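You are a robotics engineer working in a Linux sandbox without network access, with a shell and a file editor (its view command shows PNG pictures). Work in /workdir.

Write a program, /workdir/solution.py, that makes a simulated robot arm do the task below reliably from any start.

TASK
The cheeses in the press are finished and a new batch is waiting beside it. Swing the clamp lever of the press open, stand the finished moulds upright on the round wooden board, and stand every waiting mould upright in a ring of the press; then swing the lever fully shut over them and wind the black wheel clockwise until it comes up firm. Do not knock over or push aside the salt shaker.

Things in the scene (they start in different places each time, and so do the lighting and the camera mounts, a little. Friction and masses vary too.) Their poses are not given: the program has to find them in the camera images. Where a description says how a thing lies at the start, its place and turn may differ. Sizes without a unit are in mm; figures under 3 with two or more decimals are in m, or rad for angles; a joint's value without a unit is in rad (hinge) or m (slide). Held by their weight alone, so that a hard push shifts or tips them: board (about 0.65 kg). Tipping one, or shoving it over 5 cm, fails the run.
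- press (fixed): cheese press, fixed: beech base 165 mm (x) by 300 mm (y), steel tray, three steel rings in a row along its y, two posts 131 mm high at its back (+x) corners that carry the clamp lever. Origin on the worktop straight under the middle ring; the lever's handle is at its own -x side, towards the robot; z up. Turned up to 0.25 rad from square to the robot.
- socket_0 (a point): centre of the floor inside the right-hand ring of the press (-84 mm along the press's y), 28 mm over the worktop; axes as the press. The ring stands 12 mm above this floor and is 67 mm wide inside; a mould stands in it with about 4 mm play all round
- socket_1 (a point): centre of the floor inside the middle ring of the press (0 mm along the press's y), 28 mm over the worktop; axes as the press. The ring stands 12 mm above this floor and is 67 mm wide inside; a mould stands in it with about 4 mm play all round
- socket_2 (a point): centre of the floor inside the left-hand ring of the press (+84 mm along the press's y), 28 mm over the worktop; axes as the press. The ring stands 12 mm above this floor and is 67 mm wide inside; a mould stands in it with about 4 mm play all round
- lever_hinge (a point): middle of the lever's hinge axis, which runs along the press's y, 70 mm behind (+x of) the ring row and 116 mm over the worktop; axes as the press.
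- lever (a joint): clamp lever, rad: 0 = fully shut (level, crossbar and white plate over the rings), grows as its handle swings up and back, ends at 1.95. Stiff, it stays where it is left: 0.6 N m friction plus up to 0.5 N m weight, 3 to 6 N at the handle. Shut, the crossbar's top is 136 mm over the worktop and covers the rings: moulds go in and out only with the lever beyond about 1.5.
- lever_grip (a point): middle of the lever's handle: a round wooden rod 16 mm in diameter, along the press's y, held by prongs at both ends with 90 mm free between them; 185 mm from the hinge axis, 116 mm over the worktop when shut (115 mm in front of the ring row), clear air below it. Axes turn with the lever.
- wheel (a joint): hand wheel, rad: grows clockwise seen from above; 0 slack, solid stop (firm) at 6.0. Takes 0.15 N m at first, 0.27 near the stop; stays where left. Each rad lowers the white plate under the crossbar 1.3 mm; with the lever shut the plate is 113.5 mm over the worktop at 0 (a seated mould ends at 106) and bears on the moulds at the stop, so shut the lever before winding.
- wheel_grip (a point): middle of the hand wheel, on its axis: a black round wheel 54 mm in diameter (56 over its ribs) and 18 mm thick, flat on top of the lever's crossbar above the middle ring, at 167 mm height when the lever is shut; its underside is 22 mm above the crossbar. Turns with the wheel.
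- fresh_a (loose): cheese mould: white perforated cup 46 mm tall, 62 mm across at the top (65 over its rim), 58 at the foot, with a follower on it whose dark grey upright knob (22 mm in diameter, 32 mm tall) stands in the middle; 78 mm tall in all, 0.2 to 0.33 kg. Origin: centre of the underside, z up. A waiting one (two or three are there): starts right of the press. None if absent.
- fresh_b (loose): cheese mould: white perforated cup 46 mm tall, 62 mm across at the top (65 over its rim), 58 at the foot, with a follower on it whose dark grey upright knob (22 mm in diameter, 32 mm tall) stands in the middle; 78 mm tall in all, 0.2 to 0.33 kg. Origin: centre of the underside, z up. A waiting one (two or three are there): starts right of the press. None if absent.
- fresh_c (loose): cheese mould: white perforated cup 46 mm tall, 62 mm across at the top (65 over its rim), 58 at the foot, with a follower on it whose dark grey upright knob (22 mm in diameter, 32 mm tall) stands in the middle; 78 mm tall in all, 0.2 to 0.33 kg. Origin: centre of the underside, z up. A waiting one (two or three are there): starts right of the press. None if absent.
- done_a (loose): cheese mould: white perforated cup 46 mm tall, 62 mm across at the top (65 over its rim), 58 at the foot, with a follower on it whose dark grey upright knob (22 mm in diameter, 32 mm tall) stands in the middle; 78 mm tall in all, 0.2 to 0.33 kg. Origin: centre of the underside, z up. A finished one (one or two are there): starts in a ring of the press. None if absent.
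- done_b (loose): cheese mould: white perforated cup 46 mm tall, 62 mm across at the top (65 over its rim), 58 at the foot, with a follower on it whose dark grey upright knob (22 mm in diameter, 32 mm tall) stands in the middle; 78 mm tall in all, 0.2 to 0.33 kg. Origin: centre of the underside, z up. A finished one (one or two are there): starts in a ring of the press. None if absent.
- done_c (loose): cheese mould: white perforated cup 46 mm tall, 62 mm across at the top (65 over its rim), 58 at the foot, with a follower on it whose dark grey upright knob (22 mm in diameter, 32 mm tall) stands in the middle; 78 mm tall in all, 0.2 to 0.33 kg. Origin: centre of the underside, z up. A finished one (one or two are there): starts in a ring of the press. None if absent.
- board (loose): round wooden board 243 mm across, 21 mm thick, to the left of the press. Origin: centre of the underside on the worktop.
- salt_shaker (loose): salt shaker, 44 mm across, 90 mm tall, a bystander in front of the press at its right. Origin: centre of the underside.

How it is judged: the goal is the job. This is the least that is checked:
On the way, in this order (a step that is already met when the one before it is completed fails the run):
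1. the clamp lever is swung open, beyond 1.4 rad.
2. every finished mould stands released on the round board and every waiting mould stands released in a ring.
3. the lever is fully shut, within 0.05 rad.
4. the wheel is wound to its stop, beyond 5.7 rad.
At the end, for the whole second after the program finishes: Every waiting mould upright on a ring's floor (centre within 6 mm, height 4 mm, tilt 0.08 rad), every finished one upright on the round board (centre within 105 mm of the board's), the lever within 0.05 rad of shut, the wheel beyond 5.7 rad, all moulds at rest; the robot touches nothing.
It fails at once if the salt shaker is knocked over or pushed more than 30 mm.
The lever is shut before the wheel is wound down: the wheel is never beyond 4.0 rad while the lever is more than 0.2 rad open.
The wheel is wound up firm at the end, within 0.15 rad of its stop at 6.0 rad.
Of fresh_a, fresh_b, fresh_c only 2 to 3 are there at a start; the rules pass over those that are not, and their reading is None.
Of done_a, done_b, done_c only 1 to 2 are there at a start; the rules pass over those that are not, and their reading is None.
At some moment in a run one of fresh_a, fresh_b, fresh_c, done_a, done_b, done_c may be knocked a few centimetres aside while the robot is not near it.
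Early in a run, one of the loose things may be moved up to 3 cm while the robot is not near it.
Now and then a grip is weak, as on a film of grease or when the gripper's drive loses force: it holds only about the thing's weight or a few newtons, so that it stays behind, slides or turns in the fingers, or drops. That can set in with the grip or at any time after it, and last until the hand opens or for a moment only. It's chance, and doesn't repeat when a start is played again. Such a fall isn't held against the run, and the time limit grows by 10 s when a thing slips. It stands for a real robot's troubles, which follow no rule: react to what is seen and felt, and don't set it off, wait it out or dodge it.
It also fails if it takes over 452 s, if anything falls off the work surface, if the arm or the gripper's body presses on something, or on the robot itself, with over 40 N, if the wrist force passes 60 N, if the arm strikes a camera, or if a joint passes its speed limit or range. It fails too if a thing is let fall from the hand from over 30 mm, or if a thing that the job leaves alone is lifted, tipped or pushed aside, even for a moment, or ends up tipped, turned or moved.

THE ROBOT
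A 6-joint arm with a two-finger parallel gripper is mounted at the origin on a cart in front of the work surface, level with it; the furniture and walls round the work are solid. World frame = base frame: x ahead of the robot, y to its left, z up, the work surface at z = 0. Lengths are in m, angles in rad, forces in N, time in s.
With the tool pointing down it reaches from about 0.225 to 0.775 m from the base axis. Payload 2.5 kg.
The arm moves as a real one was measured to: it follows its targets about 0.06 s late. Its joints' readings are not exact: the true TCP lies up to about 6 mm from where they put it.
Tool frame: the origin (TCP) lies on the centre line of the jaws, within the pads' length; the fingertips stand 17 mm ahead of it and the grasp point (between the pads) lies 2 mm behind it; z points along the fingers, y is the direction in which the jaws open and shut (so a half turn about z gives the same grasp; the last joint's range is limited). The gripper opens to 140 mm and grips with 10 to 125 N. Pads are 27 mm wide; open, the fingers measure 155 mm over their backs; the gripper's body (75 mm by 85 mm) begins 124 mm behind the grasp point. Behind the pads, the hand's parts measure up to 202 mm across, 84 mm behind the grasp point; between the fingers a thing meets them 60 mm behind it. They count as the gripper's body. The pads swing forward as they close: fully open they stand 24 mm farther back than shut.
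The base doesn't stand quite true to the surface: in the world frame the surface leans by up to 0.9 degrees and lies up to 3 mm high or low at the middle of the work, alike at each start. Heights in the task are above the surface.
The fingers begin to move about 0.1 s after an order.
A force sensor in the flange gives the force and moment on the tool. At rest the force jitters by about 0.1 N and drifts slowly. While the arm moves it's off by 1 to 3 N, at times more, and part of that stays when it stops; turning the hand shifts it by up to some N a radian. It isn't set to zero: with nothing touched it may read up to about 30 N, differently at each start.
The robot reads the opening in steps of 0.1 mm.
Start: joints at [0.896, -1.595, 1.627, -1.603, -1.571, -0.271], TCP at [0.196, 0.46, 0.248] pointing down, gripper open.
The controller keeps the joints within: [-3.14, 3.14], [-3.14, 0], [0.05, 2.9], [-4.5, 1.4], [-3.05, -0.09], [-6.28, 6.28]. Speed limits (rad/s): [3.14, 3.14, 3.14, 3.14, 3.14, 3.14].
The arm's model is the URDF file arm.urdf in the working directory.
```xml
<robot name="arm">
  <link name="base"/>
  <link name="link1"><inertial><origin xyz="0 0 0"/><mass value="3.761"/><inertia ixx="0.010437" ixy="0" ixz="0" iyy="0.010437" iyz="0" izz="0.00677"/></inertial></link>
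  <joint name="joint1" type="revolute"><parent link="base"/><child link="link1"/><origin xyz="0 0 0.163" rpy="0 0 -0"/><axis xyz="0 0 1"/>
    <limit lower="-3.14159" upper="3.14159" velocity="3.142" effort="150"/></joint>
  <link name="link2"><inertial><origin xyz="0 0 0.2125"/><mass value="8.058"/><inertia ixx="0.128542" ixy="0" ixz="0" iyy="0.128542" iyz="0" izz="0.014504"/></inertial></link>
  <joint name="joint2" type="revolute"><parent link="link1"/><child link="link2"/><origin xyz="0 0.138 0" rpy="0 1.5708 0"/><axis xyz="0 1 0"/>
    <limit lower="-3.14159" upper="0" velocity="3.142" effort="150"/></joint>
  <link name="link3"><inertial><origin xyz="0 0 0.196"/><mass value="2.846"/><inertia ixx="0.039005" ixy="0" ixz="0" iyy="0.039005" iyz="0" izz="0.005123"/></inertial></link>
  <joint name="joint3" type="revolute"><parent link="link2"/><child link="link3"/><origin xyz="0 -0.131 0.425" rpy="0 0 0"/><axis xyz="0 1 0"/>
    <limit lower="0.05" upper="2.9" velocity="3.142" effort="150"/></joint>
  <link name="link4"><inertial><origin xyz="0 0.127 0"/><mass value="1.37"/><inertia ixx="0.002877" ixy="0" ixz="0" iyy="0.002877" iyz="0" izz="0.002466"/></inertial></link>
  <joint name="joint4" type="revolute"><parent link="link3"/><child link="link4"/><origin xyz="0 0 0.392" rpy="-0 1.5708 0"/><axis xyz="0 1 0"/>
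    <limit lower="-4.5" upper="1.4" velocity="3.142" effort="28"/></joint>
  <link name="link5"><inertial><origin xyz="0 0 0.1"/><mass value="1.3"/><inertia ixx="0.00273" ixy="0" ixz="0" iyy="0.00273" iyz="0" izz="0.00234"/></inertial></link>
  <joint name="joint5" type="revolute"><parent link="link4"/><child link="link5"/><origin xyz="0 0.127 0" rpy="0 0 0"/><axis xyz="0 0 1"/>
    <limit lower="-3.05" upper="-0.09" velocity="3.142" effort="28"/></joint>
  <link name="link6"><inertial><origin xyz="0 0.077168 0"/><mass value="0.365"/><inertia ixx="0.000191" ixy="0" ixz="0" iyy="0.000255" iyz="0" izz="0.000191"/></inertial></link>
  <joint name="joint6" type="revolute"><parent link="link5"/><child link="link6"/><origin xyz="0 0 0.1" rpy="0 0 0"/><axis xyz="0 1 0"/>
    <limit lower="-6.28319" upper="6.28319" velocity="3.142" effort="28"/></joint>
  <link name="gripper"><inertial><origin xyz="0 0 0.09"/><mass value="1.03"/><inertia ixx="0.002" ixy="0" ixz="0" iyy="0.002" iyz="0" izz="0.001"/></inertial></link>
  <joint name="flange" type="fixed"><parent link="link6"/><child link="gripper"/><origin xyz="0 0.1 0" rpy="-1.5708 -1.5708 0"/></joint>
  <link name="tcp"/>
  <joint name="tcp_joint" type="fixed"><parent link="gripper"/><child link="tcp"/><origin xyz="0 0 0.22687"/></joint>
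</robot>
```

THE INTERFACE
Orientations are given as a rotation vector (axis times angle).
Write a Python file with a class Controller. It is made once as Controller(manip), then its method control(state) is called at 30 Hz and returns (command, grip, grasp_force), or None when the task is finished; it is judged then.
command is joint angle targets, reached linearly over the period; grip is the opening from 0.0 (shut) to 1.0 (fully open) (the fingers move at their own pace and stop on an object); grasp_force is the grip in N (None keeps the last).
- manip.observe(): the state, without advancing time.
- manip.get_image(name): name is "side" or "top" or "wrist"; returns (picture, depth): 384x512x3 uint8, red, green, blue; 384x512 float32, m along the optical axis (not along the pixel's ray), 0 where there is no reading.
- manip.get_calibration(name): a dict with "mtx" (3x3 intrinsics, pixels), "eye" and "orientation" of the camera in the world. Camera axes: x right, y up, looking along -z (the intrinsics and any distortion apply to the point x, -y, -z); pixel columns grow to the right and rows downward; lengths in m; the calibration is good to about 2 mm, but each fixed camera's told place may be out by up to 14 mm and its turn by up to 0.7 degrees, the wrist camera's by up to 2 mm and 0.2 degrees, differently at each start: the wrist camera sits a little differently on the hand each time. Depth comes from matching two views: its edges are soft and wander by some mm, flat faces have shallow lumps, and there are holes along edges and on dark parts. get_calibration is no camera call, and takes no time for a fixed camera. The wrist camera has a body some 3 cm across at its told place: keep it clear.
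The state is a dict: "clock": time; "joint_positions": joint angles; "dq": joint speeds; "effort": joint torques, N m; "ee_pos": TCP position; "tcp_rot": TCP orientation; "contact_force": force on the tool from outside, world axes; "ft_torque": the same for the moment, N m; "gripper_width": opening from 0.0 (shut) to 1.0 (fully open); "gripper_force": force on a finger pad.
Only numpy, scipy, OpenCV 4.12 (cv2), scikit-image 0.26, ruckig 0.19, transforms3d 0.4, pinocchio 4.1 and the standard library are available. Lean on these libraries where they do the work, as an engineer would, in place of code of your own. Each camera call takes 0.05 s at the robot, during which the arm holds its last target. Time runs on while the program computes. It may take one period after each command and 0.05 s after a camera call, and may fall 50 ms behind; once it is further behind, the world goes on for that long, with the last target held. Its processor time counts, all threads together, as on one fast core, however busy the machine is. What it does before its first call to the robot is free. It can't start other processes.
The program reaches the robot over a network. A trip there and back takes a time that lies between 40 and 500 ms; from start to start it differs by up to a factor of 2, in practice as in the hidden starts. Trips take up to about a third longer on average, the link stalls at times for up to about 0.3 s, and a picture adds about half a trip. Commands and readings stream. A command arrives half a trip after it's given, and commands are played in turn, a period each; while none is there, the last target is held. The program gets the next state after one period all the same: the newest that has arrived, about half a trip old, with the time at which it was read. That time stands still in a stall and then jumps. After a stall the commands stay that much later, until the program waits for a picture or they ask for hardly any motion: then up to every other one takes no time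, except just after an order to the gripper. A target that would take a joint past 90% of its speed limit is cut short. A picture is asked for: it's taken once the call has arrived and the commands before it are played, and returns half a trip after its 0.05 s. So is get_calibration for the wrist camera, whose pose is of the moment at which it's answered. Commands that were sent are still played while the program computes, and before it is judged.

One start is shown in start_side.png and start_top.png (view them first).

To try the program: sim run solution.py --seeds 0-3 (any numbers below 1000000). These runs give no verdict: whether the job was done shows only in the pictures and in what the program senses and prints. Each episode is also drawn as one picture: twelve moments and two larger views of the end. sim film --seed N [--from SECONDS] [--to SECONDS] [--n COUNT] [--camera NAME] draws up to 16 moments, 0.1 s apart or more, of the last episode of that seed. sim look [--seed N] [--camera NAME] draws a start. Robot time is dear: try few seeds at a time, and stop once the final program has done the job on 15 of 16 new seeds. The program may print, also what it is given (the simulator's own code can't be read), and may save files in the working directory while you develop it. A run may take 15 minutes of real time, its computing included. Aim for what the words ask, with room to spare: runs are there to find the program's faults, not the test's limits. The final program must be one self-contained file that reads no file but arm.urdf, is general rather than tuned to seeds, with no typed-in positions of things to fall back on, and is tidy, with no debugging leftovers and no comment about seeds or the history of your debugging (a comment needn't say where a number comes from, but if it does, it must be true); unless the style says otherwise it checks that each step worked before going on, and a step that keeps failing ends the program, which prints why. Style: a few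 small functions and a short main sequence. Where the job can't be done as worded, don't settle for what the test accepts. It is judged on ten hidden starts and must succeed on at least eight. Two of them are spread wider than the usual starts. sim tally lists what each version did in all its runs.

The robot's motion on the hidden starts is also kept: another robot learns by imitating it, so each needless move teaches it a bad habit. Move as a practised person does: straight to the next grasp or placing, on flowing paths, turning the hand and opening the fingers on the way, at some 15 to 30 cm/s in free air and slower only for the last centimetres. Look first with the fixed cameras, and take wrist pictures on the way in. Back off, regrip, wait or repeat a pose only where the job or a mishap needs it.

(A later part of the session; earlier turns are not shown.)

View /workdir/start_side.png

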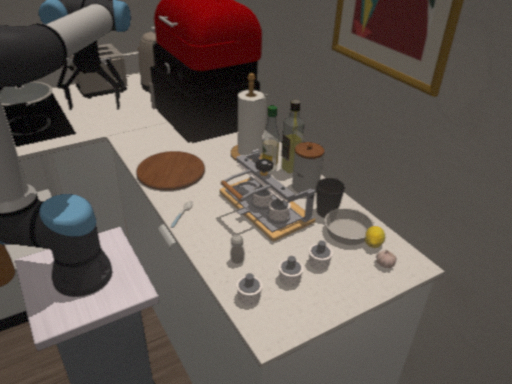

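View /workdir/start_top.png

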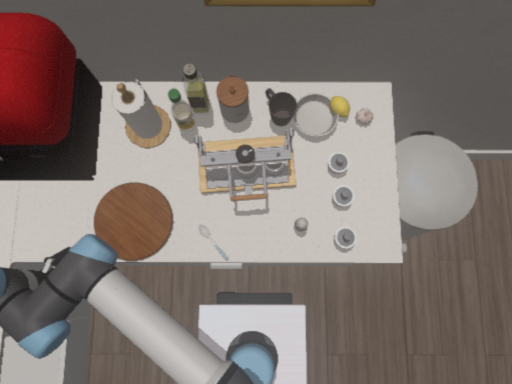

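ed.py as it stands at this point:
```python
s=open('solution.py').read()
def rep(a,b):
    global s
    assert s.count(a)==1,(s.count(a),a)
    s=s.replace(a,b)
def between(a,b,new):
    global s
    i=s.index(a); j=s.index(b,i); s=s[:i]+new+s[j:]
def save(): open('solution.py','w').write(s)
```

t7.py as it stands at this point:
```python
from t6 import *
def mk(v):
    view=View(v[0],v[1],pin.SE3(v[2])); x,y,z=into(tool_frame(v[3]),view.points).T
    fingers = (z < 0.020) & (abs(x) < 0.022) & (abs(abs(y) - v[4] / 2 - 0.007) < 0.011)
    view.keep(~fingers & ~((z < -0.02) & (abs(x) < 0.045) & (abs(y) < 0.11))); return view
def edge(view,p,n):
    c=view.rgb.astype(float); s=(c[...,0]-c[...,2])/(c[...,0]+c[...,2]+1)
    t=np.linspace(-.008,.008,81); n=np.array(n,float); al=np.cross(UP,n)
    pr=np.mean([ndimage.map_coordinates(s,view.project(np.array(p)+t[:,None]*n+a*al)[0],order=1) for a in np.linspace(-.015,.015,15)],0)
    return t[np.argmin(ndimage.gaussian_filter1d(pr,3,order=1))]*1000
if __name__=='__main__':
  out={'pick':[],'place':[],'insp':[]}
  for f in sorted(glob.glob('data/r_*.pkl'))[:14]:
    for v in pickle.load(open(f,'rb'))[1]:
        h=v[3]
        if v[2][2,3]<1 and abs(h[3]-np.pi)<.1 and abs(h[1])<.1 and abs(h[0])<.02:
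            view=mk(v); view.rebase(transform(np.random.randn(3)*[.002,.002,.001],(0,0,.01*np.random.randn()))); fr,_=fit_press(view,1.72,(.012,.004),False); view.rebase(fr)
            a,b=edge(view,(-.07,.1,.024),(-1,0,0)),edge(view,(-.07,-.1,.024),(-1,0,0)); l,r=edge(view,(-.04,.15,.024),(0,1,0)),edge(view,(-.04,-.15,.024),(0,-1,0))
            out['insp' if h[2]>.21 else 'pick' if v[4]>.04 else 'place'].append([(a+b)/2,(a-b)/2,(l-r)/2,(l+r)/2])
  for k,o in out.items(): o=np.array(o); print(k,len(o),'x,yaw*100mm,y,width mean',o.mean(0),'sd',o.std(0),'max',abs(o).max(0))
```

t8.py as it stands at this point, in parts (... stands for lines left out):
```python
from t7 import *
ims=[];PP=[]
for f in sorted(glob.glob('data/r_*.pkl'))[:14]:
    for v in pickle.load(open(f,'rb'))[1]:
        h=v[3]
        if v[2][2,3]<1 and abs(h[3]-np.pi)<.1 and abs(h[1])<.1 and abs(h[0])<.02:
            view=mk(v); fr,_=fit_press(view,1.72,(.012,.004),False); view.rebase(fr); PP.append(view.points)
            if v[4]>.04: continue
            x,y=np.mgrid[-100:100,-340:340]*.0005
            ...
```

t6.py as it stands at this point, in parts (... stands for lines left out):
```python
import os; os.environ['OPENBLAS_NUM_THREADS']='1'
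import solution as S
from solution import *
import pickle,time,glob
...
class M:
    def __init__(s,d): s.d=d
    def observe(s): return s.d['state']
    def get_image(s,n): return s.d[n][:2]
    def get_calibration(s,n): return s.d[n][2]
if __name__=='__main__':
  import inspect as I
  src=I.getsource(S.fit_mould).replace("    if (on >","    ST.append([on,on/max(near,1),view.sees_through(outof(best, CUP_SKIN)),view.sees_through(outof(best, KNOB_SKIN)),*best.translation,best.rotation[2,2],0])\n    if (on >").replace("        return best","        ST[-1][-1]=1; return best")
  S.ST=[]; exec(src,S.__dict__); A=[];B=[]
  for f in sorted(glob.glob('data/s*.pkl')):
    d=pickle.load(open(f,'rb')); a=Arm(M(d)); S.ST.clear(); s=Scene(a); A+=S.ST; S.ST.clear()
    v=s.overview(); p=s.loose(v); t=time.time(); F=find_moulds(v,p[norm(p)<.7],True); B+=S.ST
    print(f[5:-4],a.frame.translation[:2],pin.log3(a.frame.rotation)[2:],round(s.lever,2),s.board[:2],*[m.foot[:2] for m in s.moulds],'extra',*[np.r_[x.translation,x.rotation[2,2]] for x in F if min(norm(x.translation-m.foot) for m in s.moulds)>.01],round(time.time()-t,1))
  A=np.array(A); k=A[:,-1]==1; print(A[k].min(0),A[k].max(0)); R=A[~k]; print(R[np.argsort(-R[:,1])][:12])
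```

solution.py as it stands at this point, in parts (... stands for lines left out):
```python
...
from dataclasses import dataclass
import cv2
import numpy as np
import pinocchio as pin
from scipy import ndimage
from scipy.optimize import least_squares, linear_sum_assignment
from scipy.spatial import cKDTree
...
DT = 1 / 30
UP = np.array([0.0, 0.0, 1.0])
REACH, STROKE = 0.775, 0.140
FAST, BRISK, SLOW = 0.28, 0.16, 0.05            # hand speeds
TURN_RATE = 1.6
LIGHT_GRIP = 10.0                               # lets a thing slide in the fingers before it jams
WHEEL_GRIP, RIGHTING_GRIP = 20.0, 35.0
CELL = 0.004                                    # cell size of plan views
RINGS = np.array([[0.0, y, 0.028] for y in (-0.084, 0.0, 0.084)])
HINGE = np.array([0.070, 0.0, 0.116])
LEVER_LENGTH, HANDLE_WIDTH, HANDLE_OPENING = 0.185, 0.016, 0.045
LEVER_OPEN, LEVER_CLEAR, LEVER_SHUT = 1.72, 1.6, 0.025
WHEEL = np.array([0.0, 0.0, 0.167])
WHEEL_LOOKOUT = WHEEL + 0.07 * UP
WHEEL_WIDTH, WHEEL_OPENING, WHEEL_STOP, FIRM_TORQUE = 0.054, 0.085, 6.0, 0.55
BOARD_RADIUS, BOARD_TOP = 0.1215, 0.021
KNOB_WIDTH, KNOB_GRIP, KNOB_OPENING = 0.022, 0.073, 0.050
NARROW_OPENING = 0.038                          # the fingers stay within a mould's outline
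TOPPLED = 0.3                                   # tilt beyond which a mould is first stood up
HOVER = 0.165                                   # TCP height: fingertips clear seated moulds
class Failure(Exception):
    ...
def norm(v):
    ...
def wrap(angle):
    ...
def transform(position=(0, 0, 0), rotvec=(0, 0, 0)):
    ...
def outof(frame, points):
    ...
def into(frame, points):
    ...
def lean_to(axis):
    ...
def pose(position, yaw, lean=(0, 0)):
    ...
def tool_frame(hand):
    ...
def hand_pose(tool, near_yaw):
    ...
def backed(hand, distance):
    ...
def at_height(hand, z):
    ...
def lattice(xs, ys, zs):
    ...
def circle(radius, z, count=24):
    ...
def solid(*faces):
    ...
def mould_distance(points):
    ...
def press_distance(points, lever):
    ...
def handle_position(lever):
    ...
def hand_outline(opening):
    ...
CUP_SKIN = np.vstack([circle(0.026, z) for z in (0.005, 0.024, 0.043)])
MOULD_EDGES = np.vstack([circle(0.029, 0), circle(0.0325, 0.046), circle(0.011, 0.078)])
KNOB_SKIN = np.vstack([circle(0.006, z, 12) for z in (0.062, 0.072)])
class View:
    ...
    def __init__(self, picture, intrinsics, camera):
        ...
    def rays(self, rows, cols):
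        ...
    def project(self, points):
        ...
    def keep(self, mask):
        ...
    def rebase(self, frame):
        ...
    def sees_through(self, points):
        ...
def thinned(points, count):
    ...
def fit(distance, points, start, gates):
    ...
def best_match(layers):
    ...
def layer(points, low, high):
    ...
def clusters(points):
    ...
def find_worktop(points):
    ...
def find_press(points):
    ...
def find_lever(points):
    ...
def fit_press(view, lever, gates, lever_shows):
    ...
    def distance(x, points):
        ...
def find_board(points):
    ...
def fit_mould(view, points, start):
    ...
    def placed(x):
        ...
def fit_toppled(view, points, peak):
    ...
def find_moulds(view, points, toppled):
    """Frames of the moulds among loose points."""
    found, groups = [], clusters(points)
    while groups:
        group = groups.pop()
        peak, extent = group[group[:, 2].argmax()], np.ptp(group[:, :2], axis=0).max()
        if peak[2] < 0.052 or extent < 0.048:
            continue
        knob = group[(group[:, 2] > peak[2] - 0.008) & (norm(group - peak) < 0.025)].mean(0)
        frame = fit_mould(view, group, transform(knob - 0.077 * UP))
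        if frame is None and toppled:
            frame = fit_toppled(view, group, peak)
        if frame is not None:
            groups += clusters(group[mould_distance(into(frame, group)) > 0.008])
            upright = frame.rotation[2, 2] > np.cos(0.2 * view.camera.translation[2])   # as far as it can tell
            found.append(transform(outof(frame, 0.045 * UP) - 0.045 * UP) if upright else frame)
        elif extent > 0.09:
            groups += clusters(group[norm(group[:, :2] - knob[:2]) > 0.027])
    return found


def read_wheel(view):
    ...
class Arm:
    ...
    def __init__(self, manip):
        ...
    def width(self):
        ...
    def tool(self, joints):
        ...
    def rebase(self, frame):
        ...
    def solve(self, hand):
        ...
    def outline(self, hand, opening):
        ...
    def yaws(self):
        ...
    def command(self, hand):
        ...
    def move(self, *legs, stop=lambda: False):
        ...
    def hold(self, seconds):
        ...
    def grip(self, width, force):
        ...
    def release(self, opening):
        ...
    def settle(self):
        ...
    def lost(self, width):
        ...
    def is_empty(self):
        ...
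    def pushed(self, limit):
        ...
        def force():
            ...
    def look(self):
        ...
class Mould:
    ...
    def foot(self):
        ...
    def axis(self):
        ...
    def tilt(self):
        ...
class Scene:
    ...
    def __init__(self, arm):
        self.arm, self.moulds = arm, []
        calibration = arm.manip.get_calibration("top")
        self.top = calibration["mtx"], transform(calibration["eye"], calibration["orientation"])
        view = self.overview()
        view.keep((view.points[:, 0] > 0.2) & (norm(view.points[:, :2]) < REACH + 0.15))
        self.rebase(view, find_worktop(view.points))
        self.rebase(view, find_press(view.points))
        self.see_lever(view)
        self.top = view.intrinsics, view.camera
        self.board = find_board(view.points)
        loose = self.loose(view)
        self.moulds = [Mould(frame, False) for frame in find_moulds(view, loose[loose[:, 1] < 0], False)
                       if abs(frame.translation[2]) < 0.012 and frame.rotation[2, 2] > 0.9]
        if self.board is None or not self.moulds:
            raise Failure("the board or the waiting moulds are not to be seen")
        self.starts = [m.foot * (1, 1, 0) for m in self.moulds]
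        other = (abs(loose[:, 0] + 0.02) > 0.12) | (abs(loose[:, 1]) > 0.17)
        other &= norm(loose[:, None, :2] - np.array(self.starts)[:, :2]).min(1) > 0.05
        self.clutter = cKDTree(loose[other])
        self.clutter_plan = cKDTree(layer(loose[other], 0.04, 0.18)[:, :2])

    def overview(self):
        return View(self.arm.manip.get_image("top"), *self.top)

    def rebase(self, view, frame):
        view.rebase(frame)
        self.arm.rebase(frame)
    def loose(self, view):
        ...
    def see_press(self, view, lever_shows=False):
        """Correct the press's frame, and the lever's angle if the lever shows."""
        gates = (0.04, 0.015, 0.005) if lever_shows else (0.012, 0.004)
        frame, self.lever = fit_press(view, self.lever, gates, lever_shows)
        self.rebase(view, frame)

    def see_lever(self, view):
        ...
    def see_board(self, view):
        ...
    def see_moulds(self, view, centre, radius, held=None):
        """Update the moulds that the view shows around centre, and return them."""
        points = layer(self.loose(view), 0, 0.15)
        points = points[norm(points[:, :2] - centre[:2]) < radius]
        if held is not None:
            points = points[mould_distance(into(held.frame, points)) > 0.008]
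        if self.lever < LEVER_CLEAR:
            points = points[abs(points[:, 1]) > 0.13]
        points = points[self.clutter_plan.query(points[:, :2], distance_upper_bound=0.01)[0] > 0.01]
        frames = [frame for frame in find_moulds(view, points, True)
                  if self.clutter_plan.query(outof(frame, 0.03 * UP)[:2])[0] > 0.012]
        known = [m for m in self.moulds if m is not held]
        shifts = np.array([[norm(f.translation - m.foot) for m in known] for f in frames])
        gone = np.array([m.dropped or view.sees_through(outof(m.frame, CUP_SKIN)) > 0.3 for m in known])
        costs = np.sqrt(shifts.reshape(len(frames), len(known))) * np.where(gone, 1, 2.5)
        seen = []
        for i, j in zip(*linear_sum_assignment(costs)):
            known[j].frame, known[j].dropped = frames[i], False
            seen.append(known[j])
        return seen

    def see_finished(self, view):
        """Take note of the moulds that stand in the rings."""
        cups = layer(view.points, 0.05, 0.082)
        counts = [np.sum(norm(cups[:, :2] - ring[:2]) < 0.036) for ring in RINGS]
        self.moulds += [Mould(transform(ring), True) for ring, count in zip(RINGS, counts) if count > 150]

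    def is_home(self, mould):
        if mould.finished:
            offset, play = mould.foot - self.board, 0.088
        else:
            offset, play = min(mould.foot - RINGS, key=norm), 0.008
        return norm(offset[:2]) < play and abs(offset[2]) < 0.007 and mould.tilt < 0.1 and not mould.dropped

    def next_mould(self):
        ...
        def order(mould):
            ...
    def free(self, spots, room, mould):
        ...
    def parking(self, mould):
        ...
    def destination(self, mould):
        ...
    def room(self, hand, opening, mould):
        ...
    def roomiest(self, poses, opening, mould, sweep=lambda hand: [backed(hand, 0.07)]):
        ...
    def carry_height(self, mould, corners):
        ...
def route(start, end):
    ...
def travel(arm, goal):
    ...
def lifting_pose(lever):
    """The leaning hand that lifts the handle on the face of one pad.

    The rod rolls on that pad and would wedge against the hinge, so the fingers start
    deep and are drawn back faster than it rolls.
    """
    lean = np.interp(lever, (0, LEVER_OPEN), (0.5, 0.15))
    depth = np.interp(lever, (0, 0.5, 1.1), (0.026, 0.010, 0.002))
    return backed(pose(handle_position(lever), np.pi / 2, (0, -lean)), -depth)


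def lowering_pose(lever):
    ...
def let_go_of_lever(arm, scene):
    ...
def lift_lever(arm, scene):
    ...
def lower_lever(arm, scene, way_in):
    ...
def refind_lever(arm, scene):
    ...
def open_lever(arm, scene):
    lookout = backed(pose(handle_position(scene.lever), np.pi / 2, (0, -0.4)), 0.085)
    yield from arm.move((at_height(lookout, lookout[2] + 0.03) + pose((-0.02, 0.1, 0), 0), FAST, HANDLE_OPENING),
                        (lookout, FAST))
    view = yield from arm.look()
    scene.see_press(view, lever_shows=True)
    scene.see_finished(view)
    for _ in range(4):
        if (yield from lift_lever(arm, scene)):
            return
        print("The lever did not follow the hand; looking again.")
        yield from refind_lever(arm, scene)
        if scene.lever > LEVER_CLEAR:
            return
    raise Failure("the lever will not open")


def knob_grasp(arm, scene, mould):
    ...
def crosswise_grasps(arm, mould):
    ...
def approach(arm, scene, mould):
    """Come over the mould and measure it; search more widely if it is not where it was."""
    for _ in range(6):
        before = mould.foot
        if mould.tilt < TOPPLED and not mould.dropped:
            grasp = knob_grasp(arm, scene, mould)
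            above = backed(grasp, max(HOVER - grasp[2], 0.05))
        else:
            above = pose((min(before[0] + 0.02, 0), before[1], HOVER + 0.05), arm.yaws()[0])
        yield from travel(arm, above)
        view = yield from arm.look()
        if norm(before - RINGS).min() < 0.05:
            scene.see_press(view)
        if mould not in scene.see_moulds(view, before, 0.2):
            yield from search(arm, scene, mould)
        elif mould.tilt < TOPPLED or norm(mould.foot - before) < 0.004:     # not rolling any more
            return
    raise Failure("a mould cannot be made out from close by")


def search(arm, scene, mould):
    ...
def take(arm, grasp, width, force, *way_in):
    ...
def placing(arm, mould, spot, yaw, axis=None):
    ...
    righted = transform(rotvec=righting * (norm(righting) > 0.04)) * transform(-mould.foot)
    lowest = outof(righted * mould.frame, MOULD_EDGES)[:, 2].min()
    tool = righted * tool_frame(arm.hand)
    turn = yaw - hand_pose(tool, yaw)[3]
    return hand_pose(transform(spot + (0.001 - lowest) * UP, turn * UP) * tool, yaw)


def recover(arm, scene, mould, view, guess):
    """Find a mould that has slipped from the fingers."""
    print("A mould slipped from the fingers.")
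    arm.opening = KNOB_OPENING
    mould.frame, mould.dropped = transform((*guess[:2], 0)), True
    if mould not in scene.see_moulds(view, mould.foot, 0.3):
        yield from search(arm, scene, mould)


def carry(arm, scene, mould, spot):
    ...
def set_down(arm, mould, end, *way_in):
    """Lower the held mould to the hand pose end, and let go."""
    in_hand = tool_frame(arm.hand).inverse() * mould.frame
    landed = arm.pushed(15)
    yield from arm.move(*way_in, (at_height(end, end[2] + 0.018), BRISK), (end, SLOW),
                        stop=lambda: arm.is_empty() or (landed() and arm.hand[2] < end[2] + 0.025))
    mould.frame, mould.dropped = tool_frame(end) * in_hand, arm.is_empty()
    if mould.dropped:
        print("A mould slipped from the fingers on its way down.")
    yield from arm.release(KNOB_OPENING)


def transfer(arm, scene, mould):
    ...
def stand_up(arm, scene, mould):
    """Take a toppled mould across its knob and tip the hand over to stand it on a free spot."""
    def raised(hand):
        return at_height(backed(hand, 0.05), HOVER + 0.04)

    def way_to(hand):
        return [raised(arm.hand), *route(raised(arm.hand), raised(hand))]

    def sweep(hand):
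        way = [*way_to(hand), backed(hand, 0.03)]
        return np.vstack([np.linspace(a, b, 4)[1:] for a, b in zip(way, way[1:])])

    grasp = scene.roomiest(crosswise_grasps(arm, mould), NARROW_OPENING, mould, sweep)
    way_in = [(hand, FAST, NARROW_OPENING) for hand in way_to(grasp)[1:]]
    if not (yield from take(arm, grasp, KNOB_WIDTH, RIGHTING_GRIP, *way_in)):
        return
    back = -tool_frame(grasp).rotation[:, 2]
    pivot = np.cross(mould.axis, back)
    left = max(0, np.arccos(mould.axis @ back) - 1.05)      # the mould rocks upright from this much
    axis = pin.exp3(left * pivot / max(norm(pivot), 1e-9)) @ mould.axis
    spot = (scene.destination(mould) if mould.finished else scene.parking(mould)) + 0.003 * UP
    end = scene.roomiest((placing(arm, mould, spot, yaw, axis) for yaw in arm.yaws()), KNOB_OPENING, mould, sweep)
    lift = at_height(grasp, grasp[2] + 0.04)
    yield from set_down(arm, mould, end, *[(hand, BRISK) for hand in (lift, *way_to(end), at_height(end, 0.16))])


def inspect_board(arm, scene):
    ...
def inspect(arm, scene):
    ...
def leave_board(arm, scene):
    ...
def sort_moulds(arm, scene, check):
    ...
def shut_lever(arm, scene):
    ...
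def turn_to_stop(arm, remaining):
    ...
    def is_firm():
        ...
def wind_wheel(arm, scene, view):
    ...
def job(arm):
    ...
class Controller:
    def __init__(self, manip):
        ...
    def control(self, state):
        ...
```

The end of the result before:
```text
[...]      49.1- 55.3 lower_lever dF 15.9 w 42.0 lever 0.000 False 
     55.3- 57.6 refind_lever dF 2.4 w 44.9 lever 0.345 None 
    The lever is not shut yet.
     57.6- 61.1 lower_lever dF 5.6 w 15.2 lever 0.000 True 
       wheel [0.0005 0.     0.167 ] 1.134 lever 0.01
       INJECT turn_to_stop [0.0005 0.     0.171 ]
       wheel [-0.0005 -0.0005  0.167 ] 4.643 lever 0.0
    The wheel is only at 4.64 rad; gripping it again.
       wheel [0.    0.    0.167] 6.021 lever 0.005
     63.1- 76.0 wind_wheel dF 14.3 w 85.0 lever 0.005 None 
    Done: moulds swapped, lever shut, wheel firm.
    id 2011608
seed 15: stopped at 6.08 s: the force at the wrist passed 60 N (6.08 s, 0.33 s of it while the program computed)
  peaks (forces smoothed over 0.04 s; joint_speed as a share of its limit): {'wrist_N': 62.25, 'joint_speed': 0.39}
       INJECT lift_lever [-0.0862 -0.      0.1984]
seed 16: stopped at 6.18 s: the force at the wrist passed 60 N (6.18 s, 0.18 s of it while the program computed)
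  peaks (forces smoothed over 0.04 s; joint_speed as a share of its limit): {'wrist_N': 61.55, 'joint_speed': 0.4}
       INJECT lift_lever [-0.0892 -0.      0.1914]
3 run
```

```bash
cd /workdir; python - <<'E'
from ed import *
rep("(0.026, 0.010, 0.002)","(0.032, 0.016, 0.008)")
between("def recover","def carry",'''def note_slip(arm, mould):
    """The mould is to be looked for under the place where the fingers were felt to be empty."""
    print("A mould slipped from the fingers.")
    felt = arm.tool(np.array(arm.state["joint_positions"])).translation
    mould.frame, mould.dropped = transform(felt * (1, 1, 0)), True


''')
rep('''    view = yield from arm.look()
    expected = tool_frame(arm.hand) * in_hand
    points = view.points[norm(view.points - outof(expected, 0.045 * UP)) < 0.05]
    if arm.is_empty() or len(points) < 300:
        yield from recover(arm, scene, mould, view, 0.3 * start + 0.7 * arm.hand)
        return None
    mould.frame = fit_mould(view, points, expected) or expected
    return view
''','''    if not arm.is_empty():
        view = yield from arm.look()
        expected = tool_frame(arm.hand) * in_hand
        points = view.points[norm(view.points - outof(expected, 0.045 * UP)) < 0.05]
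        if not arm.is_empty() and len(points) > 300:
            mould.frame = fit_mould(view, points, expected) or expected
            return view
    note_slip(arm, mould)
    return None
''')
rep('''    mould.frame, mould.dropped = tool_frame(end) * in_hand, arm.is_empty()
    if mould.dropped:
        print("A mould slipped from the fingers on its way down.")
''','''    mould.frame = tool_frame(end) * in_hand
    if arm.is_empty():
        note_slip(arm, mould)
''')
rep('''at_height(end, 0.16))])
''','''at_height(end, 0.16))])
    if not mould.dropped:
        mould.frame = transform(spot)
''')
rep("        if norm(before - RINGS).min() < 0.05:","        if norm(before - RINGS).min() < 0.06:")
save()
E
cat > t9.py <<'E'
from t7 import *
for f in sorted(glob.glob('data/r_*.pkl')):
    v=pickle.load(open(f,'rb'))[1][1]; view=mk(v); fr,l=fit_press(view,.05,(.04,.015,.005),True); view.rebase(fr)
    cups = layer(view.points, 0.05, 0.082); err=[]
    for k in range(6):
        w=mk(v); d=transform(np.random.choice([-1,1],3)*[.025,.025,.018],np.random.choice([-1,1],3)*[.015,.015,.04]); w.rebase(fr*d); g,l2=fit_press(w,l+np.random.choice([-.05,.05]),(.04,.015,.005),True); err.append(1000*norm((d*g).translation))
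    print([int(np.sum(norm(cups[:, :2] - r[:2]) < 0.036)) for r in RINGS],np.round(err,1))
a=Arm(M(pickle.load(open('data/s0.pkl','rb')))); q0=np.array([-.3,-1.5,1.6,-1.7,-1.57,-1.87])
for x in (.46,.49,.52,.62,.65,.68):
  for y,yaw in ((0,0),(.12,.35),(-.08,-.35),(.12,-.35),(-.08,.35)):
    a.frame=transform((x,y,0),(0,0,yaw)); a.joints=q0.copy(); a.rebase(transform())
    lo=backed(pose(handle_position(0), np.pi / 2, (0, -0.4)), 0.085)
    r=[a.solve(p) is None for p in (lo,at_height(lo, lo[2] + 0.03) + pose((-0.02, 0.1, 0), 0),backed(lifting_pose(0),.06),lifting_pose(0),backed(lifting_pose(1.72),.045),backed(lowering_pose(1.72),.05),pose((0,0,.34),2))]
    if any(r): print(x,y,yaw,np.int8(r))
E
python t9.py
```

```text
[0, 1856, 2066] [0.2 0.2 9.7 0.5 1.2 0.4]
[573, 2075, 0] [0.2 0.2 0.1 0.3 1.1 0.3]
[371, 0, 0] [0.3 0.1 0.3 0.2 0.3 0.1]
[528, 1827, 0] [0.1 0.2 0.2 0.3 0.3 0.2]
[283, 0, 0] [0.1 0.4 0.4 0.1 0.1 0.2]
[495, 0, 2192] [0.2 0.2 5.6 0.2 0.3 0.1]
[461, 0, 2167] [0.2 0.2 0.5 0.3 0.3 0.2]
[261, 0, 2125] [0.3 0.2 0.1 0.3 0.1 0.1]
[713, 0, 2344] [0.4 0.3 0.  0.2 0.3 0. ]
[0, 1806, 0] [0.5 0.2 0.6 0.3 0.1 0.4]
[0, 0, 2070] [0.1 0.2 0.3 0.2 0.2 0.2]
[0, 1938, 2169] [0.4 0.9 0.2 0.2 0.5 0.2]
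```

```bash
cd /workdir; sed -i 's/(0.04, 0.015, 0.005)/(0.04, 0.02, 0.01, 0.005)/' solution.py; sed -i 's/(.04,.015,.005)/(.04,.02,.01,.005)/g' t9.py; python t9.py | cut -d']' -f2 | tr '\n' ' '; cat > t10.py <<'E'
from t6 import *
o=[]
for f in sorted(glob.glob('data/s*.pkl')):
    a=Arm(M(pickle.load(open(f,'rb')))); s=Scene(a); v=s.overview(); cups=layer(v.points,.05,.082)
    o+=[int(np.sum(norm(cups[:, :2] - r[:2]) < 0.036)) for r in RINGS]
print(sorted(o))
E
python t10.py
```

```text
 [0.6 0.5 0.5 0.2 0.2 0.2  [0.2 0.1 0.3 0.3 0.2 0.1  [0.3 0.1 0.1 0.2 0.2 0.2  [0.1 0.2 0.1 0.4 0.1 0.1  [0.2 0.1 0.4 0.1 0.2 0.4  [0.2 0.2 0.1 1.5 0.2 0.2  [0.1 0.3 0.3 0.1 0.2 0.1  [0.3 0.4 0.2 0.2 0.2 0.2  [0.2 0.3 7.1 0.1 2.4 7.4  [0.4 0.3 0.2 0.2 0.1 0.1  [0.1 0.2 0.1 0.1 0.1 0.2  [0.2 0.4 0.1 0.6 0.4 0.3 [0, 0, 0, 0, 0, 0, 0, 0, 0, 0, 0, 0, 0, 0, 0, 0, 0, 0, 0, 0, 0, 0, 0, 0, 0, 0, 0, 0, 0, 0, 0, 0, 0, 0, 0, 0, 0, 0, 0, 0, 0, 0, 0, 0, 0, 0, 0, 0, 0, 0, 61, 62, 63, 64, 65, 68, 68, 69, 72, 73, 76, 77, 78, 78, 81, 81, 81, 83, 84, 85, 86, 87, 88, 89, 89, 89, 89, 92, 93, 93, 93, 93, 95, 95, 95, 97, 97, 98, 99, 99, 99, 101, 101, 101, 112, 115]
```

```bash
cd /workdir; python - <<'E'
from ed import *
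between("    def see_finished","    def is_home","")
rep("    scene.see_finished(view)\n","")
rep("    view = yield from arm.look()\n    scene.see_press(view, lever_shows=True)\n    for","    scene.see_press((yield from arm.look()), lever_shows=True)\n    for")
between("        self.board = find_board(view.points)","    def overview",'''        self.take_stock(view)

    def take_stock(self, view):
        """Sort what the top camera shows into the board, the moulds and things to keep clear of."""
        self.board = find_board(view.points)
        loose, cups = self.loose(view), layer(view.points, 0.05, 0.082)
        waiting = [Mould(frame, False) for frame in find_moulds(view, loose[loose[:, 1] < 0], False)
                   if abs(frame.translation[2]) < 0.012 and frame.rotation[2, 2] > 0.9]
        finished = [Mould(transform(ring), True) for ring in RINGS
                    if np.sum(norm(cups[:, :2] - ring[:2]) < 0.036) > 25]
        if self.board is None or not waiting or not finished:
            raise Failure("the board or the moulds are not to be seen")
        self.moulds = waiting + finished
        self.starts = np.array([m.foot * (1, 1, 0) for m in waiting])
        other = (abs(loose[:, 0] + 0.02) > 0.12) | (abs(loose[:, 1]) > 0.17)
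        other &= norm(loose[:, None, :2] - self.starts[:, :2]).min(1) > 0.05
        self.clutter = cKDTree(loose[other])
        self.clutter_plan = cKDTree(layer(loose[other], 0.04, 0.18)[:, :2])

''')
rep("self.arm, self.moulds = arm, []","self.arm = arm")
rep("    found, groups = [], clusters(points)","    found, groups = [], clusters(layer(points, 0, 0.15))")
rep("points = layer(self.loose(view), 0, 0.15)","points = self.loose(view)")
save()
E
python t6.py | awk '{print}' | sed 's/extra.*//' | head -32 | awk -F'[' '{printf "%d ",NF-4}'; echo
cat > inj2.py <<'E'
_d=Scene.destination; _ih=Scene.is_home
def _dd(self,m):
    if m.finished and self.lever>1 and G.setdefault('odd',m) is m: return self.board+(0.02,0.095,0)
    return _d(self,m)
Scene.destination=_dd
Scene.is_home=lambda self,m: _ih(self,m) or (self.lever>1 and m is G.get('odd') and not m.dropped and m.tilt<.1 and norm(m.foot-self.board)<.11)
E
cat solution.py devtail.py inj2.py > dev.py; sim run dev.py --seeds 17 > o.txt; tail -22 o.txt | cut -c1-130; head -2 o.txt
(cat solution.py devtail.py inj.py; echo "G['todo']={'carry':[int(_rng.integers(8,55)) if i%2==0 else -1 for i in range(6)],'set_down':[-1,-1,int(_rng.integers(2,10))]}") > dev.py; sim run dev.py --seeds 18-21 > o.txt;  grep -v -E " (take|approach|set_down|carry|lift_lever) dF 1?[0-9]\..*(True|tilt 0.0)|drawn|press |printed|wheel \[|_lever|inspect" o.txt | cut -c1-110
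```

```bash
cd /workdir; wc -l solution.py; sed -n '/^# -* steps/,$p' solution.py
```

```text
5 5 3 3 4 4 5 5 5 4 4 4 4 4 3 4 4 5 3 4 5 4 4 5 3 5 3 3 4 3 4 4 
     37.2- 39.0 take dF 2.4 w 21.2 lever 1.733 True 
    A mould slipped from the fingers.
     39.0- 40.0 carry dF 6.3 w 0.0 lever 1.733 None [ 0.035  -0.3878  0.    ] tilt 0.00 inhand [-0.0115 -0.0593  0.1735]
     40.0- 41.3 approach dF 3.0 w 50.0 lever 1.733 None [ 0.0352 -0.3875 -0.0023] tilt 0.00 inhand [-0.0352  0.0003  0.2173]
     41.3- 43.3 take dF 2.6 w 21.0 lever 1.733 True 
     43.3- 45.9 carry dF 6.0 w 21.0 lever 1.733 view [ 0.0006 -0.0843  0.1007] tilt 0.01 inhand [-0.0006 -0.0003  0.0727]
     45.9- 47.1 set_down dF 2.9 w 21.0 lever 1.733 None [-0.     -0.084   0.0293] tilt 0.01 inhand [-0.0006 -0.0003  0.0727]
     47.1- 49.1 inspect dF 3.2 w 50.0 lever 1.733 None 
     49.1- 52.2 take dF 11.2 w 15.2 lever 1.733 True 
     49.1- 55.1 lower_lever dF 35.2 w 15.2 lever 0.000 True 
       wheel [-0.0005 -0.0005  0.167 ] 0.733 lever 0.003
     57.1- 58.8 take dF 6.3 w 52.3 lever 0.003 True 
       wheel [0.0005 0.     0.167 ] 6.004 lever 0.005
     57.1- 64.5 wind_wheel dF 25.5 w 85.0 lever 0.005 None 
     64.5- 67.9 approach dF 4.6 w 50.0 lever 0.005 None [-0.1483  0.4473  0.0238] tilt 0.00 inhand [ 0.0036 -0.0008  0.1412]
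     67.9- 69.5 take dF 2.5 w 21.0 lever 0.005 True 
     69.5- 71.2 carry dF 4.7 w 21.0 lever 0.005 view [-0.1668  0.3564  0.0749] tilt 0.01 inhand [-0.0004  0.0004  0.0731]
     71.2- 72.4 set_down dF 1.7 w 21.0 lever 0.005 None [-0.1658  0.356   0.0221] tilt 0.01 inhand [-0.0004  0.0004  0.0731]
    Done: moulds swapped, lever shut, wheel firm.
    id 2187101
seed 17 drawn, picture: /workdir/pics/film_59_17.png
1 run
seed 17: ran (76.27 s, 1.02 s of it while the program computed)
  peaks (forces smoothed over 0.04 s; joint_speed as a share of its limit): {'wrist_N': 33.17, 'joint_speed': 0.55}
seed 18: stopped at 42.82 s: the force at the wrist passed 60 N (42.82 s, 0.97 s of it while the program compu
  peaks (forces smoothed over 0.04 s; joint_speed as a share of its limit): {'wrist_N': 61.8, 'joint_speed': 0
       INJECT carry [-0.1337  0.2904  0.1714]
    A mould slipped from the fingers.
       INJECT carry [-0.2028  0.3545  0.2281]
    A mould slipped from the fingers.
     23.7- 26.1 approach dF 2.6 w 50.0 lever 1.733 None [-0.2144  0.2966  0.0509] tilt 1.52 inhand [0.0201 0.0
     26.1- 33.4 stand_up dF 9.3 w 19.3 lever 1.733 None [-0.2057  0.3546  0.0248] tilt 0.00 inhand [-0.0517 -0
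       INJECT set_down [-0.0007 -0.0001  0.1357]
seed 19: stopped at 41.34 s: the force at the wrist passed 60 N (41.34 s, 0.73 s of it while the program compu
  peaks (forces smoothed over 0.04 s; joint_speed as a share of its limit): {'wrist_N': 63.04, 'joint_speed': 
       INJECT carry [-0.1805  0.2356  0.148 ]
    A mould slipped from the fingers.
     14.4- 17.2 approach dF 5.3 w 50.0 lever 1.733 None [-0.2144  0.3049  0.0512] tilt 1.52 inhand [0.0198 0.0
     17.2- 24.5 stand_up dF 15.1 w 19.6 lever 1.733 None [-0.1987  0.268   0.022 ] tilt 0.00 inhand [-0.0515 -
       INJECT carry [ 0.     -0.0848  0.1735]
       INJECT set_down [ 0.0003 -0.0849  0.1735]
seed 20: stopped at 26.57 s: the force at the wrist passed 60 N (26.57 s, 0.42 s of it while the program compu
  peaks (forces smoothed over 0.04 s; joint_speed as a share of its limit): {'wrist_N': 63.81, 'joint_speed': 
       INJECT carry [-0.0969  0.3107  0.148 ]
    A mould slipped from the fingers.
    A mould slipped from the fingers.
       INJECT carry [-0.0001 -0.0005  0.148 ]
    A mould slipped from the fingers.
seed 21: ran (58.76 s, 0.86 s of it while the program computed)
  peaks (forces smoothed over 0.04 s; joint_speed as a share of its limit): {'wrist_N': 30.82, 'joint_speed': 
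       INJECT carry [-0.1932  0.2498  0.148 ]
    A mould slipped from the fingers.
       INJECT carry [-0.1748 -0.3322  0.0826]
    A mould slipped from the fingers.
     48.5- 56.5 wind_wheel dF 13.4 w 85.0 lever 0.002 None 
    Done: moulds swapped, lever shut, wheel firm.
    id 2244539
4 run
```

```text
1070 solution.py
# ---------------------------------------------------------------- steps

def route(start, end):
    """Poses that lead from start to end in front of the press's posts and open lever."""
    shares = []
    for gate in (-0.21, 0.21):
        share = np.clip((gate - start[1]) / (end[1] - start[1] + 1e-9), 0, 1)
        if abs(end[1] - start[1]) > 0.1 and start[0] + share * (end[0] - start[0]) > 0.012:
            shares.append(share)
    return [np.r_[0, (start + share * (end - start))[1:]] for share in sorted(shares)] + [end]


def travel(arm, goal):
    """Take the empty hand off whatever it is at and over to goal."""
    if arm.hand[2] > 0.25 and arm.hand[0] > 0.02 and abs(arm.hand[1]) < 0.05:       # at the open lever
        clear = backed(arm.hand, 0.045)
        turned = pose((0, goal[1] / 2, clear[2] - 0.02), (arm.hand[3] + goal[3]) / 2)
        legs = [(clear, BRISK), (turned, FAST)]
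    else:
        clear = backed(arm.hand, 0.035 * (arm.hand[2] < HOVER - 0.01))
        legs = [(clear, BRISK), (at_height(clear, max(clear[2], min(goal[2], HOVER) - 0.015)), FAST)]
    yield from arm.move(*legs, *[(hand, FAST, KNOB_OPENING) for hand in route(legs[-1][0], goal)])


def lifting_pose(lever):
    """The leaning hand that lifts the handle on the face of one pad.

    The rod rolls on that pad and would wedge against the hinge, so the fingers start
    deep and are drawn back faster than it rolls.
    """
    lean = np.interp(lever, (0, LEVER_OPEN), (0.5, 0.15))
    depth = np.interp(lever, (0, 0.5, 1.1), (0.032, 0.016, 0.008))
    return backed(pose(handle_position(lever), np.pi / 2, (0, -lean)), -depth)


def lowering_pose(lever):
    """The hand that brings the handle down. It ends upright, so at the stop the rod can slide."""
    lean = np.interp(lever, (0, 0.4), (0, 0.15))
    return backed(pose(handle_position(lever), np.pi / 2, (0, -lean)), -0.004)


def let_go_of_lever(arm, scene):
    """Release the handle; True if it was still between the fingers."""
    held = not arm.lost(HANDLE_WIDTH)
    scene.lever = max(0, np.arctan2(arm.hand[2] - HINGE[2], HINGE[0] - arm.hand[0]))
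    yield from arm.release(HANDLE_OPENING)
    return held


def lift_lever(arm, scene):
    """Cradle the handle, swing it up, and pinch it for the last part. True if it came along."""
    start = lifting_pose(scene.lever)
    swing = [(lifting_pose(a), BRISK, (HANDLE_WIDTH + 0.005) * (a < 1.1))
             for a in np.linspace(scene.lever, LEVER_OPEN, 30)[1:]]
    arm.squeeze = LIGHT_GRIP
    arrived = yield from arm.move((backed(start, 0.06), FAST), (backed(start, 0.008), BRISK),
                                  (start, SLOW, HANDLE_WIDTH + 0.005), *swing, stop=arm.pushed(30))
    yield from arm.settle()
    return (yield from let_go_of_lever(arm, scene)) and arrived


def lower_lever(arm, scene, way_in):
    """Grip the handle and bring it down until the stop is felt. True if it came along."""
    grasp = lowering_pose(scene.lever)
    arm.opening = HANDLE_OPENING
    if (yield from take(arm, grasp, HANDLE_WIDTH, LIGHT_GRIP, *way_in)):
        jammed, landed = arm.pushed(35), arm.pushed(12)
        swing = [(lowering_pose(a), np.interp(a, (0, 0.15), (SLOW / 2, BRISK)))
                 for a in np.linspace(scene.lever, -0.015, 40)[1:]]
        yield from arm.move(*swing, stop=lambda: jammed() or arm.is_empty()
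                            or (arm.hand[2] < lowering_pose(0)[2] and landed()))
    return (yield from let_go_of_lever(arm, scene)) and scene.lever < 0.1


def refind_lever(arm, scene):
    """After a mishap: back off to where the lever's whole swing is in view."""
    lookout = pose((-0.05, 0, 0.37), np.pi / 2, (0, -0.15))
    clear = backed(arm.hand, 0.05)
    yield from arm.move((clear, BRISK), (at_height(clear, max(clear[2], 0.34)), FAST), (lookout, FAST))
    scene.see_lever((yield from arm.look()))


def open_lever(arm, scene):
    lookout = backed(pose(handle_position(scene.lever), np.pi / 2, (0, -0.4)), 0.085)
    yield from arm.move((at_height(lookout, lookout[2] + 0.03) + pose((-0.02, 0.1, 0), 0), FAST, HANDLE_OPENING),
                        (lookout, FAST))
    scene.see_press((yield from arm.look()), lever_shows=True)
    for _ in range(4):
        if (yield from lift_lever(arm, scene)):
            return
        print("The lever did not follow the hand; looking again.")
        yield from refind_lever(arm, scene)
        if scene.lever > LEVER_CLEAR:
            return
    raise Failure("the lever will not open")


def knob_grasp(arm, scene, mould):
    """The grasp from above on a mould that stands more or less upright."""
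    knob = mould.foot + KNOB_GRIP * mould.axis
    return scene.roomiest([pose(knob, yaw, share * lean_to(mould.axis))
                           for share in (1, 0) for yaw in arm.yaws()[:11]], KNOB_OPENING, mould)


def crosswise_grasps(arm, mould):
    """Grasps across a toppled mould's knob; those first that leave the least leaning to do."""
    usual, ranked = arm.yaws()[0], []
    for lean in (np.zeros(3), *circle(0.35, 0, 12), *circle(0.7, 0, 12)):
        axis = pin.exp3(-lean) @ mould.axis
        slant = np.arccos(axis[2])
        for turn in wrap(np.arctan2(axis[1], axis[0]) + np.array([0, np.pi]) - usual):
            grasp = backed(pose(mould.foot + 0.069 * mould.axis, usual + turn, lean), 0.007)
            ranked.append((slant + 0.5 * norm(lean) + 0.1 * abs(turn), grasp))
    return [grasp for _, grasp in sorted(ranked, key=lambda entry: entry[0])]


def approach(arm, scene, mould):
    """Come over the mould and measure it; search more widely if it is not where it was."""
    for _ in range(6):
        before = mould.foot
        if mould.tilt < TOPPLED and not mould.dropped:
            grasp = knob_grasp(arm, scene, mould)
            above = backed(grasp, max(HOVER - grasp[2], 0.05))
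        else:
            above = pose((min(before[0] + 0.02, 0), before[1], HOVER + 0.05), arm.yaws()[0])
        yield from travel(arm, above)
        view = yield from arm.look()
        if norm(before - RINGS).min() < 0.06:
            scene.see_press(view)
        if mould not in scene.see_moulds(view, before, 0.2):
            yield from search(arm, scene, mould)
        elif mould.tilt < TOPPLED or norm(mould.foot - before) < 0.004:     # not rolling any more
            return
    raise Failure("a mould cannot be made out from close by")


def search(arm, scene, mould):
    """Look for a stray mould from higher up, then with the top camera and the arm drawn aside."""
    print("A mould is not where it was; looking for it.")
    yaw = arm.yaws()[0]
    yield from travel(arm, pose((min(mould.foot[0] + 0.06, 0), np.clip(mould.foot[1], -0.4, 0.22), 0.30), yaw))
    if mould in scene.see_moulds((yield from arm.look()), mould.foot, 0.3):
        return
    for side in np.copysign(1, mould.foot[1]) * np.array([-1, 1]):
        yield from travel(arm, pose(into(arm.frame, arm.aside * (1, side, 1)), yaw))
        if mould in scene.see_moulds(scene.overview(), mould.foot, 0.6):
            return
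    raise Failure("a mould is nowhere to be seen")


def take(arm, grasp, width, force, *way_in):
    """Go in and grip. True if the fingers hold something of that width."""
    arrived = yield from arm.move(*way_in, (backed(grasp, 0.05), FAST), (backed(grasp, 0.012), BRISK),
                                  (grasp, SLOW), stop=arm.pushed(20))
    opening = arm.opening
    if arrived and (yield from arm.grip(width, force)):
        return True
    print("The fingers did not get their grip.")
    yield from arm.release(opening)
    return False


def placing(arm, mould, spot, yaw, axis=None):
    """The hand pose that puts the held mould on spot, with its own axis or the given one upright."""
    righting = -lean_to(mould.axis if axis is None else axis)
    righted = transform(rotvec=righting * (norm(righting) > 0.04)) * transform(-mould.foot)
    lowest = outof(righted * mould.frame, MOULD_EDGES)[:, 2].min()
    tool = righted * tool_frame(arm.hand)
    turn = yaw - hand_pose(tool, yaw)[3]
    return hand_pose(transform(spot + (0.001 - lowest) * UP, turn * UP) * tool, yaw)


def note_slip(arm, mould):
    """The mould is to be looked for under the place where the fingers were felt to be empty."""
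    print("A mould slipped from the fingers.")
    felt = arm.tool(np.array(arm.state["joint_positions"])).translation
    mould.frame, mould.dropped = transform(felt * (1, 1, 0)), True


def carry(arm, scene, mould, spot):
    """Lift the held mould over to spot. Returns the picture taken there, or None if it was lost."""
    in_hand = tool_frame(arm.hand).inverse() * mould.frame
    start = arm.hand
    corners = route(start, scene.roomiest((placing(arm, mould, spot, yaw) for yaw in arm.yaws()),
                                          KNOB_OPENING, mould))
    height = max(scene.carry_height(mould, [start, *corners]) + KNOB_GRIP, start[2] + 0.03)
    yield from arm.move((at_height(start, start[2] + 0.012), 1.5 * SLOW), (at_height(start, height), FAST),
                        *[(at_height(c, height), FAST) for c in corners], stop=arm.is_empty)
    if not arm.is_empty():
        view = yield from arm.look()
        expected = tool_frame(arm.hand) * in_hand
        points = view.points[norm(view.points - outof(expected, 0.045 * UP)) < 0.05]
        if not arm.is_empty() and len(points) > 300:
            mould.frame = fit_mould(view, points, expected) or expected
            return view
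    note_slip(arm, mould)
    return None


def set_down(arm, mould, end, *way_in):
    """Lower the held mould to the hand pose end, and let go."""
    in_hand = tool_frame(arm.hand).inverse() * mould.frame
    landed = arm.pushed(15)
    yield from arm.move(*way_in, (at_height(end, end[2] + 0.018), BRISK), (end, SLOW),
                        stop=lambda: arm.is_empty() or (landed() and arm.hand[2] < end[2] + 0.025))
    mould.frame = tool_frame(end) * in_hand
    if arm.is_empty():
        note_slip(arm, mould)
    yield from arm.release(KNOB_OPENING)


def transfer(arm, scene, mould):
    """One try at taking a mould to where it belongs."""
    grasp = knob_grasp(arm, scene, mould)
    moved = norm(grasp[:2] - arm.hand[:2]) > 0.03
    way_in = [(at_height(grasp, HOVER - 0.01), FAST)] if moved else []
    if not (yield from take(arm, grasp, KNOB_WIDTH, LIGHT_GRIP, *way_in)):
        return
    for _ in range(3):
        view = yield from carry(arm, scene, mould, scene.destination(mould))
        if view is None:
            return
        if mould.finished:
            scene.see_board(view)
        elif abs(mould.foot[1]) < 0.1:
            in_hand = tool_frame(arm.hand).inverse() * mould.frame
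            scene.see_press(view)
            mould.frame = tool_frame(arm.hand) * in_hand
        scene.see_moulds(view, mould.foot, 0.14, held=mould)
        spot = scene.destination(mould)
        if norm(spot[:2] - mould.foot[:2]) < 0.05 and mould.tilt < 0.12:
            break
    end = placing(arm, mould, spot, arm.hand[3])
    over = at_height(end, arm.hand[2] - 0.02 * (norm(end[:2] - arm.hand[:2]) < 0.012))
    yield from set_down(arm, mould, end, (over, BRISK))


def stand_up(arm, scene, mould):
    """Take a toppled mould across its knob and tip the hand over to stand it on a free spot."""
    def raised(hand):
        return at_height(backed(hand, 0.05), HOVER + 0.04)

    def way_to(hand):
        return [raised(arm.hand), *route(raised(arm.hand), raised(hand))]

    def sweep(hand):
        way = [*way_to(hand), backed(hand, 0.03)]
        return np.vstack([np.linspace(a, b, 4)[1:] for a, b in zip(way, way[1:])])

    grasp = scene.roomiest(crosswise_grasps(arm, mould), NARROW_OPENING, mould, sweep)
    way_in = [(hand, FAST, NARROW_OPENING) for hand in way_to(grasp)[1:]]
    if not (yield from take(arm, grasp, KNOB_WIDTH, RIGHTING_GRIP, *way_in)):
        return
    back = -tool_frame(grasp).rotation[:, 2]
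    pivot = np.cross(mould.axis, back)
    left = max(0, np.arccos(mould.axis @ back) - 1.05)      # the mould rocks upright from this much
    axis = pin.exp3(left * pivot / max(norm(pivot), 1e-9)) @ mould.axis
    spot = (scene.destination(mould) if mould.finished else scene.parking(mould)) + 0.003 * UP
    end = scene.roomiest((placing(arm, mould, spot, yaw, axis) for yaw in arm.yaws()), KNOB_OPENING, mould, sweep)
    lift = at_height(grasp, grasp[2] + 0.04)
    yield from set_down(arm, mould, end, *[(hand, BRISK) for hand in (lift, *way_to(end), at_height(end, 0.16))])
    if not mould.dropped:
        mould.frame = transform(spot)


def inspect_board(arm, scene):
    """Check the finished moulds with the top camera, and from close by if that fails."""
    view = scene.overview()
    scene.see_board(view)
    seen = scene.see_moulds(view, scene.board, 0.2)
    for mould in scene.moulds:
        if mould.finished and mould not in seen and view.sees_through(outof(mould.frame, CUP_SKIN)) > 0.3:
            yield from approach(arm, scene, mould)


def inspect(arm, scene):
    """Check the rings and the board on the way up to the lever."""
    yield from travel(arm, pose((0, RINGS[0, 1] / 3, 0.24), arm.yaws()[0]))
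    view = yield from arm.look()
    scene.see_press(view)
    seen = scene.see_moulds(view, RINGS[1], 0.2)
    yield from inspect_board(arm, scene)
    for mould in scene.moulds:
        if not mould.finished and mould not in seen:
            yield from approach(arm, scene, mould)


def leave_board(arm, scene):
    """Take the hand away from the board and check it."""
    yield from travel(arm, pose((-0.1, 0.05, 0.25), arm.yaws()[0]))
    yield from inspect_board(arm, scene)


def sort_moulds(arm, scene, check):
    """Move moulds until check finds each where it belongs."""
    while (mould := scene.next_mould()) is not None:
        mould.tries += 1
        if mould.tries > 7:
            raise Failure("a mould will not get to its place")
        yield from approach(arm, scene, mould)
        if not scene.is_home(mould):
            yield from (transfer if mould.tilt < TOPPLED else stand_up)(arm, scene, mould)
        if scene.next_mould() is None:
            yield from check(arm, scene)


def shut_lever(arm, scene):
    """Shut the lever, and return the picture from over the wheel that confirms it."""
    way_in = [(hand, FAST) for hand in route(arm.hand, pose((0, 0, 0.34), 0.65 * np.pi))]
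    for _ in range(4):
        if (yield from lower_lever(arm, scene, way_in)):
            over = pose(WHEEL_LOOKOUT, np.pi / 2)
            yield from arm.move((backed(arm.hand, 0.03), BRISK), (at_height(arm.hand, over[2] - 0.01), FAST),
                                (over, FAST, WHEEL_OPENING))
            view = yield from arm.look()
            scene.see_lever(view)
            if scene.lever < LEVER_SHUT:
                return view
            way_in = [(at_height(lowering_pose(scene.lever), over[2]), FAST)]
        else:
            yield from refind_lever(arm, scene)
            way_in = [(backed(lowering_pose(scene.lever), 0.08), FAST)]
        print("The lever is not shut yet.")
    raise Failure("the lever will not shut")


def turn_to_stop(arm, remaining):
    """Turn the gripped wheel clockwise, slowly at the last. True if it was felt to come up firm."""
    slack, centre, yaw = arm.state["ft_torque"][2], arm.hand[:3], arm.hand[3]

    def is_firm():
        return arm.state["ft_torque"][2] - slack > FIRM_TORQUE and yaw - arm.hand[3] > remaining - 0.1

    jammed = arm.pushed(35)
    yield from arm.move((pose(centre, yaw - max(0, remaining - 0.08)), FAST),
                        (pose(centre, yaw - remaining - 0.25), SLOW),
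                        stop=lambda: is_firm() or jammed() or arm.is_empty())
    return is_firm()


def wind_wheel(arm, scene, view):
    """Wind the wheel, seen in view, until its mark shows it at the stop."""
    centre, angle = read_wheel(view)
    for _ in range(5):
        remaining = WHEEL_STOP - angle
        yaw = arm.hand[3] + max(0, arm.joints[5] + remaining - 5.7)     # within the last joint's range
        firm = ((yield from take(arm, pose(centre + 0.004 * UP, yaw), WHEEL_WIDTH, WHEEL_GRIP))
                and (yield from turn_to_stop(arm, remaining)))
        yield from arm.release(WHEEL_OPENING)
        yield from arm.move((pose(WHEEL_LOOKOUT, arm.hand[3]), FAST))
        view = yield from arm.look()
        scene.see_press(view, lever_shows=True)
        centre, angle = read_wheel(view)
        if angle > WHEEL_STOP - (0.08 if firm else 0.04):
            return
        print(f"The wheel is only at {angle:.2f} rad; gripping it again.")
    raise Failure("the wheel will not come up firm")


def job(arm):
    try:
        scene = Scene(arm)
        yield from open_lever(arm, scene)
        yield from sort_moulds(arm, scene, inspect)
        view = yield from shut_lever(arm, scene)
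        yield from wind_wheel(arm, scene, view)
        scene.moulds = [m for m in scene.moulds if m.finished]      # the rest are clamped
        yield from inspect_board(arm, scene)
        yield from sort_moulds(arm, scene, leave_board)
        print("Done: moulds swapped, lever shut, wheel firm.")
    except Failure as failure:
        print(f"Stopped: {failure}.")


class Controller:
    def __init__(self, manip):
        self.arm = Arm(manip)
        self.commands = job(self.arm)

    def control(self, state):
        self.arm.state = state
        return next(self.commands, None)
```

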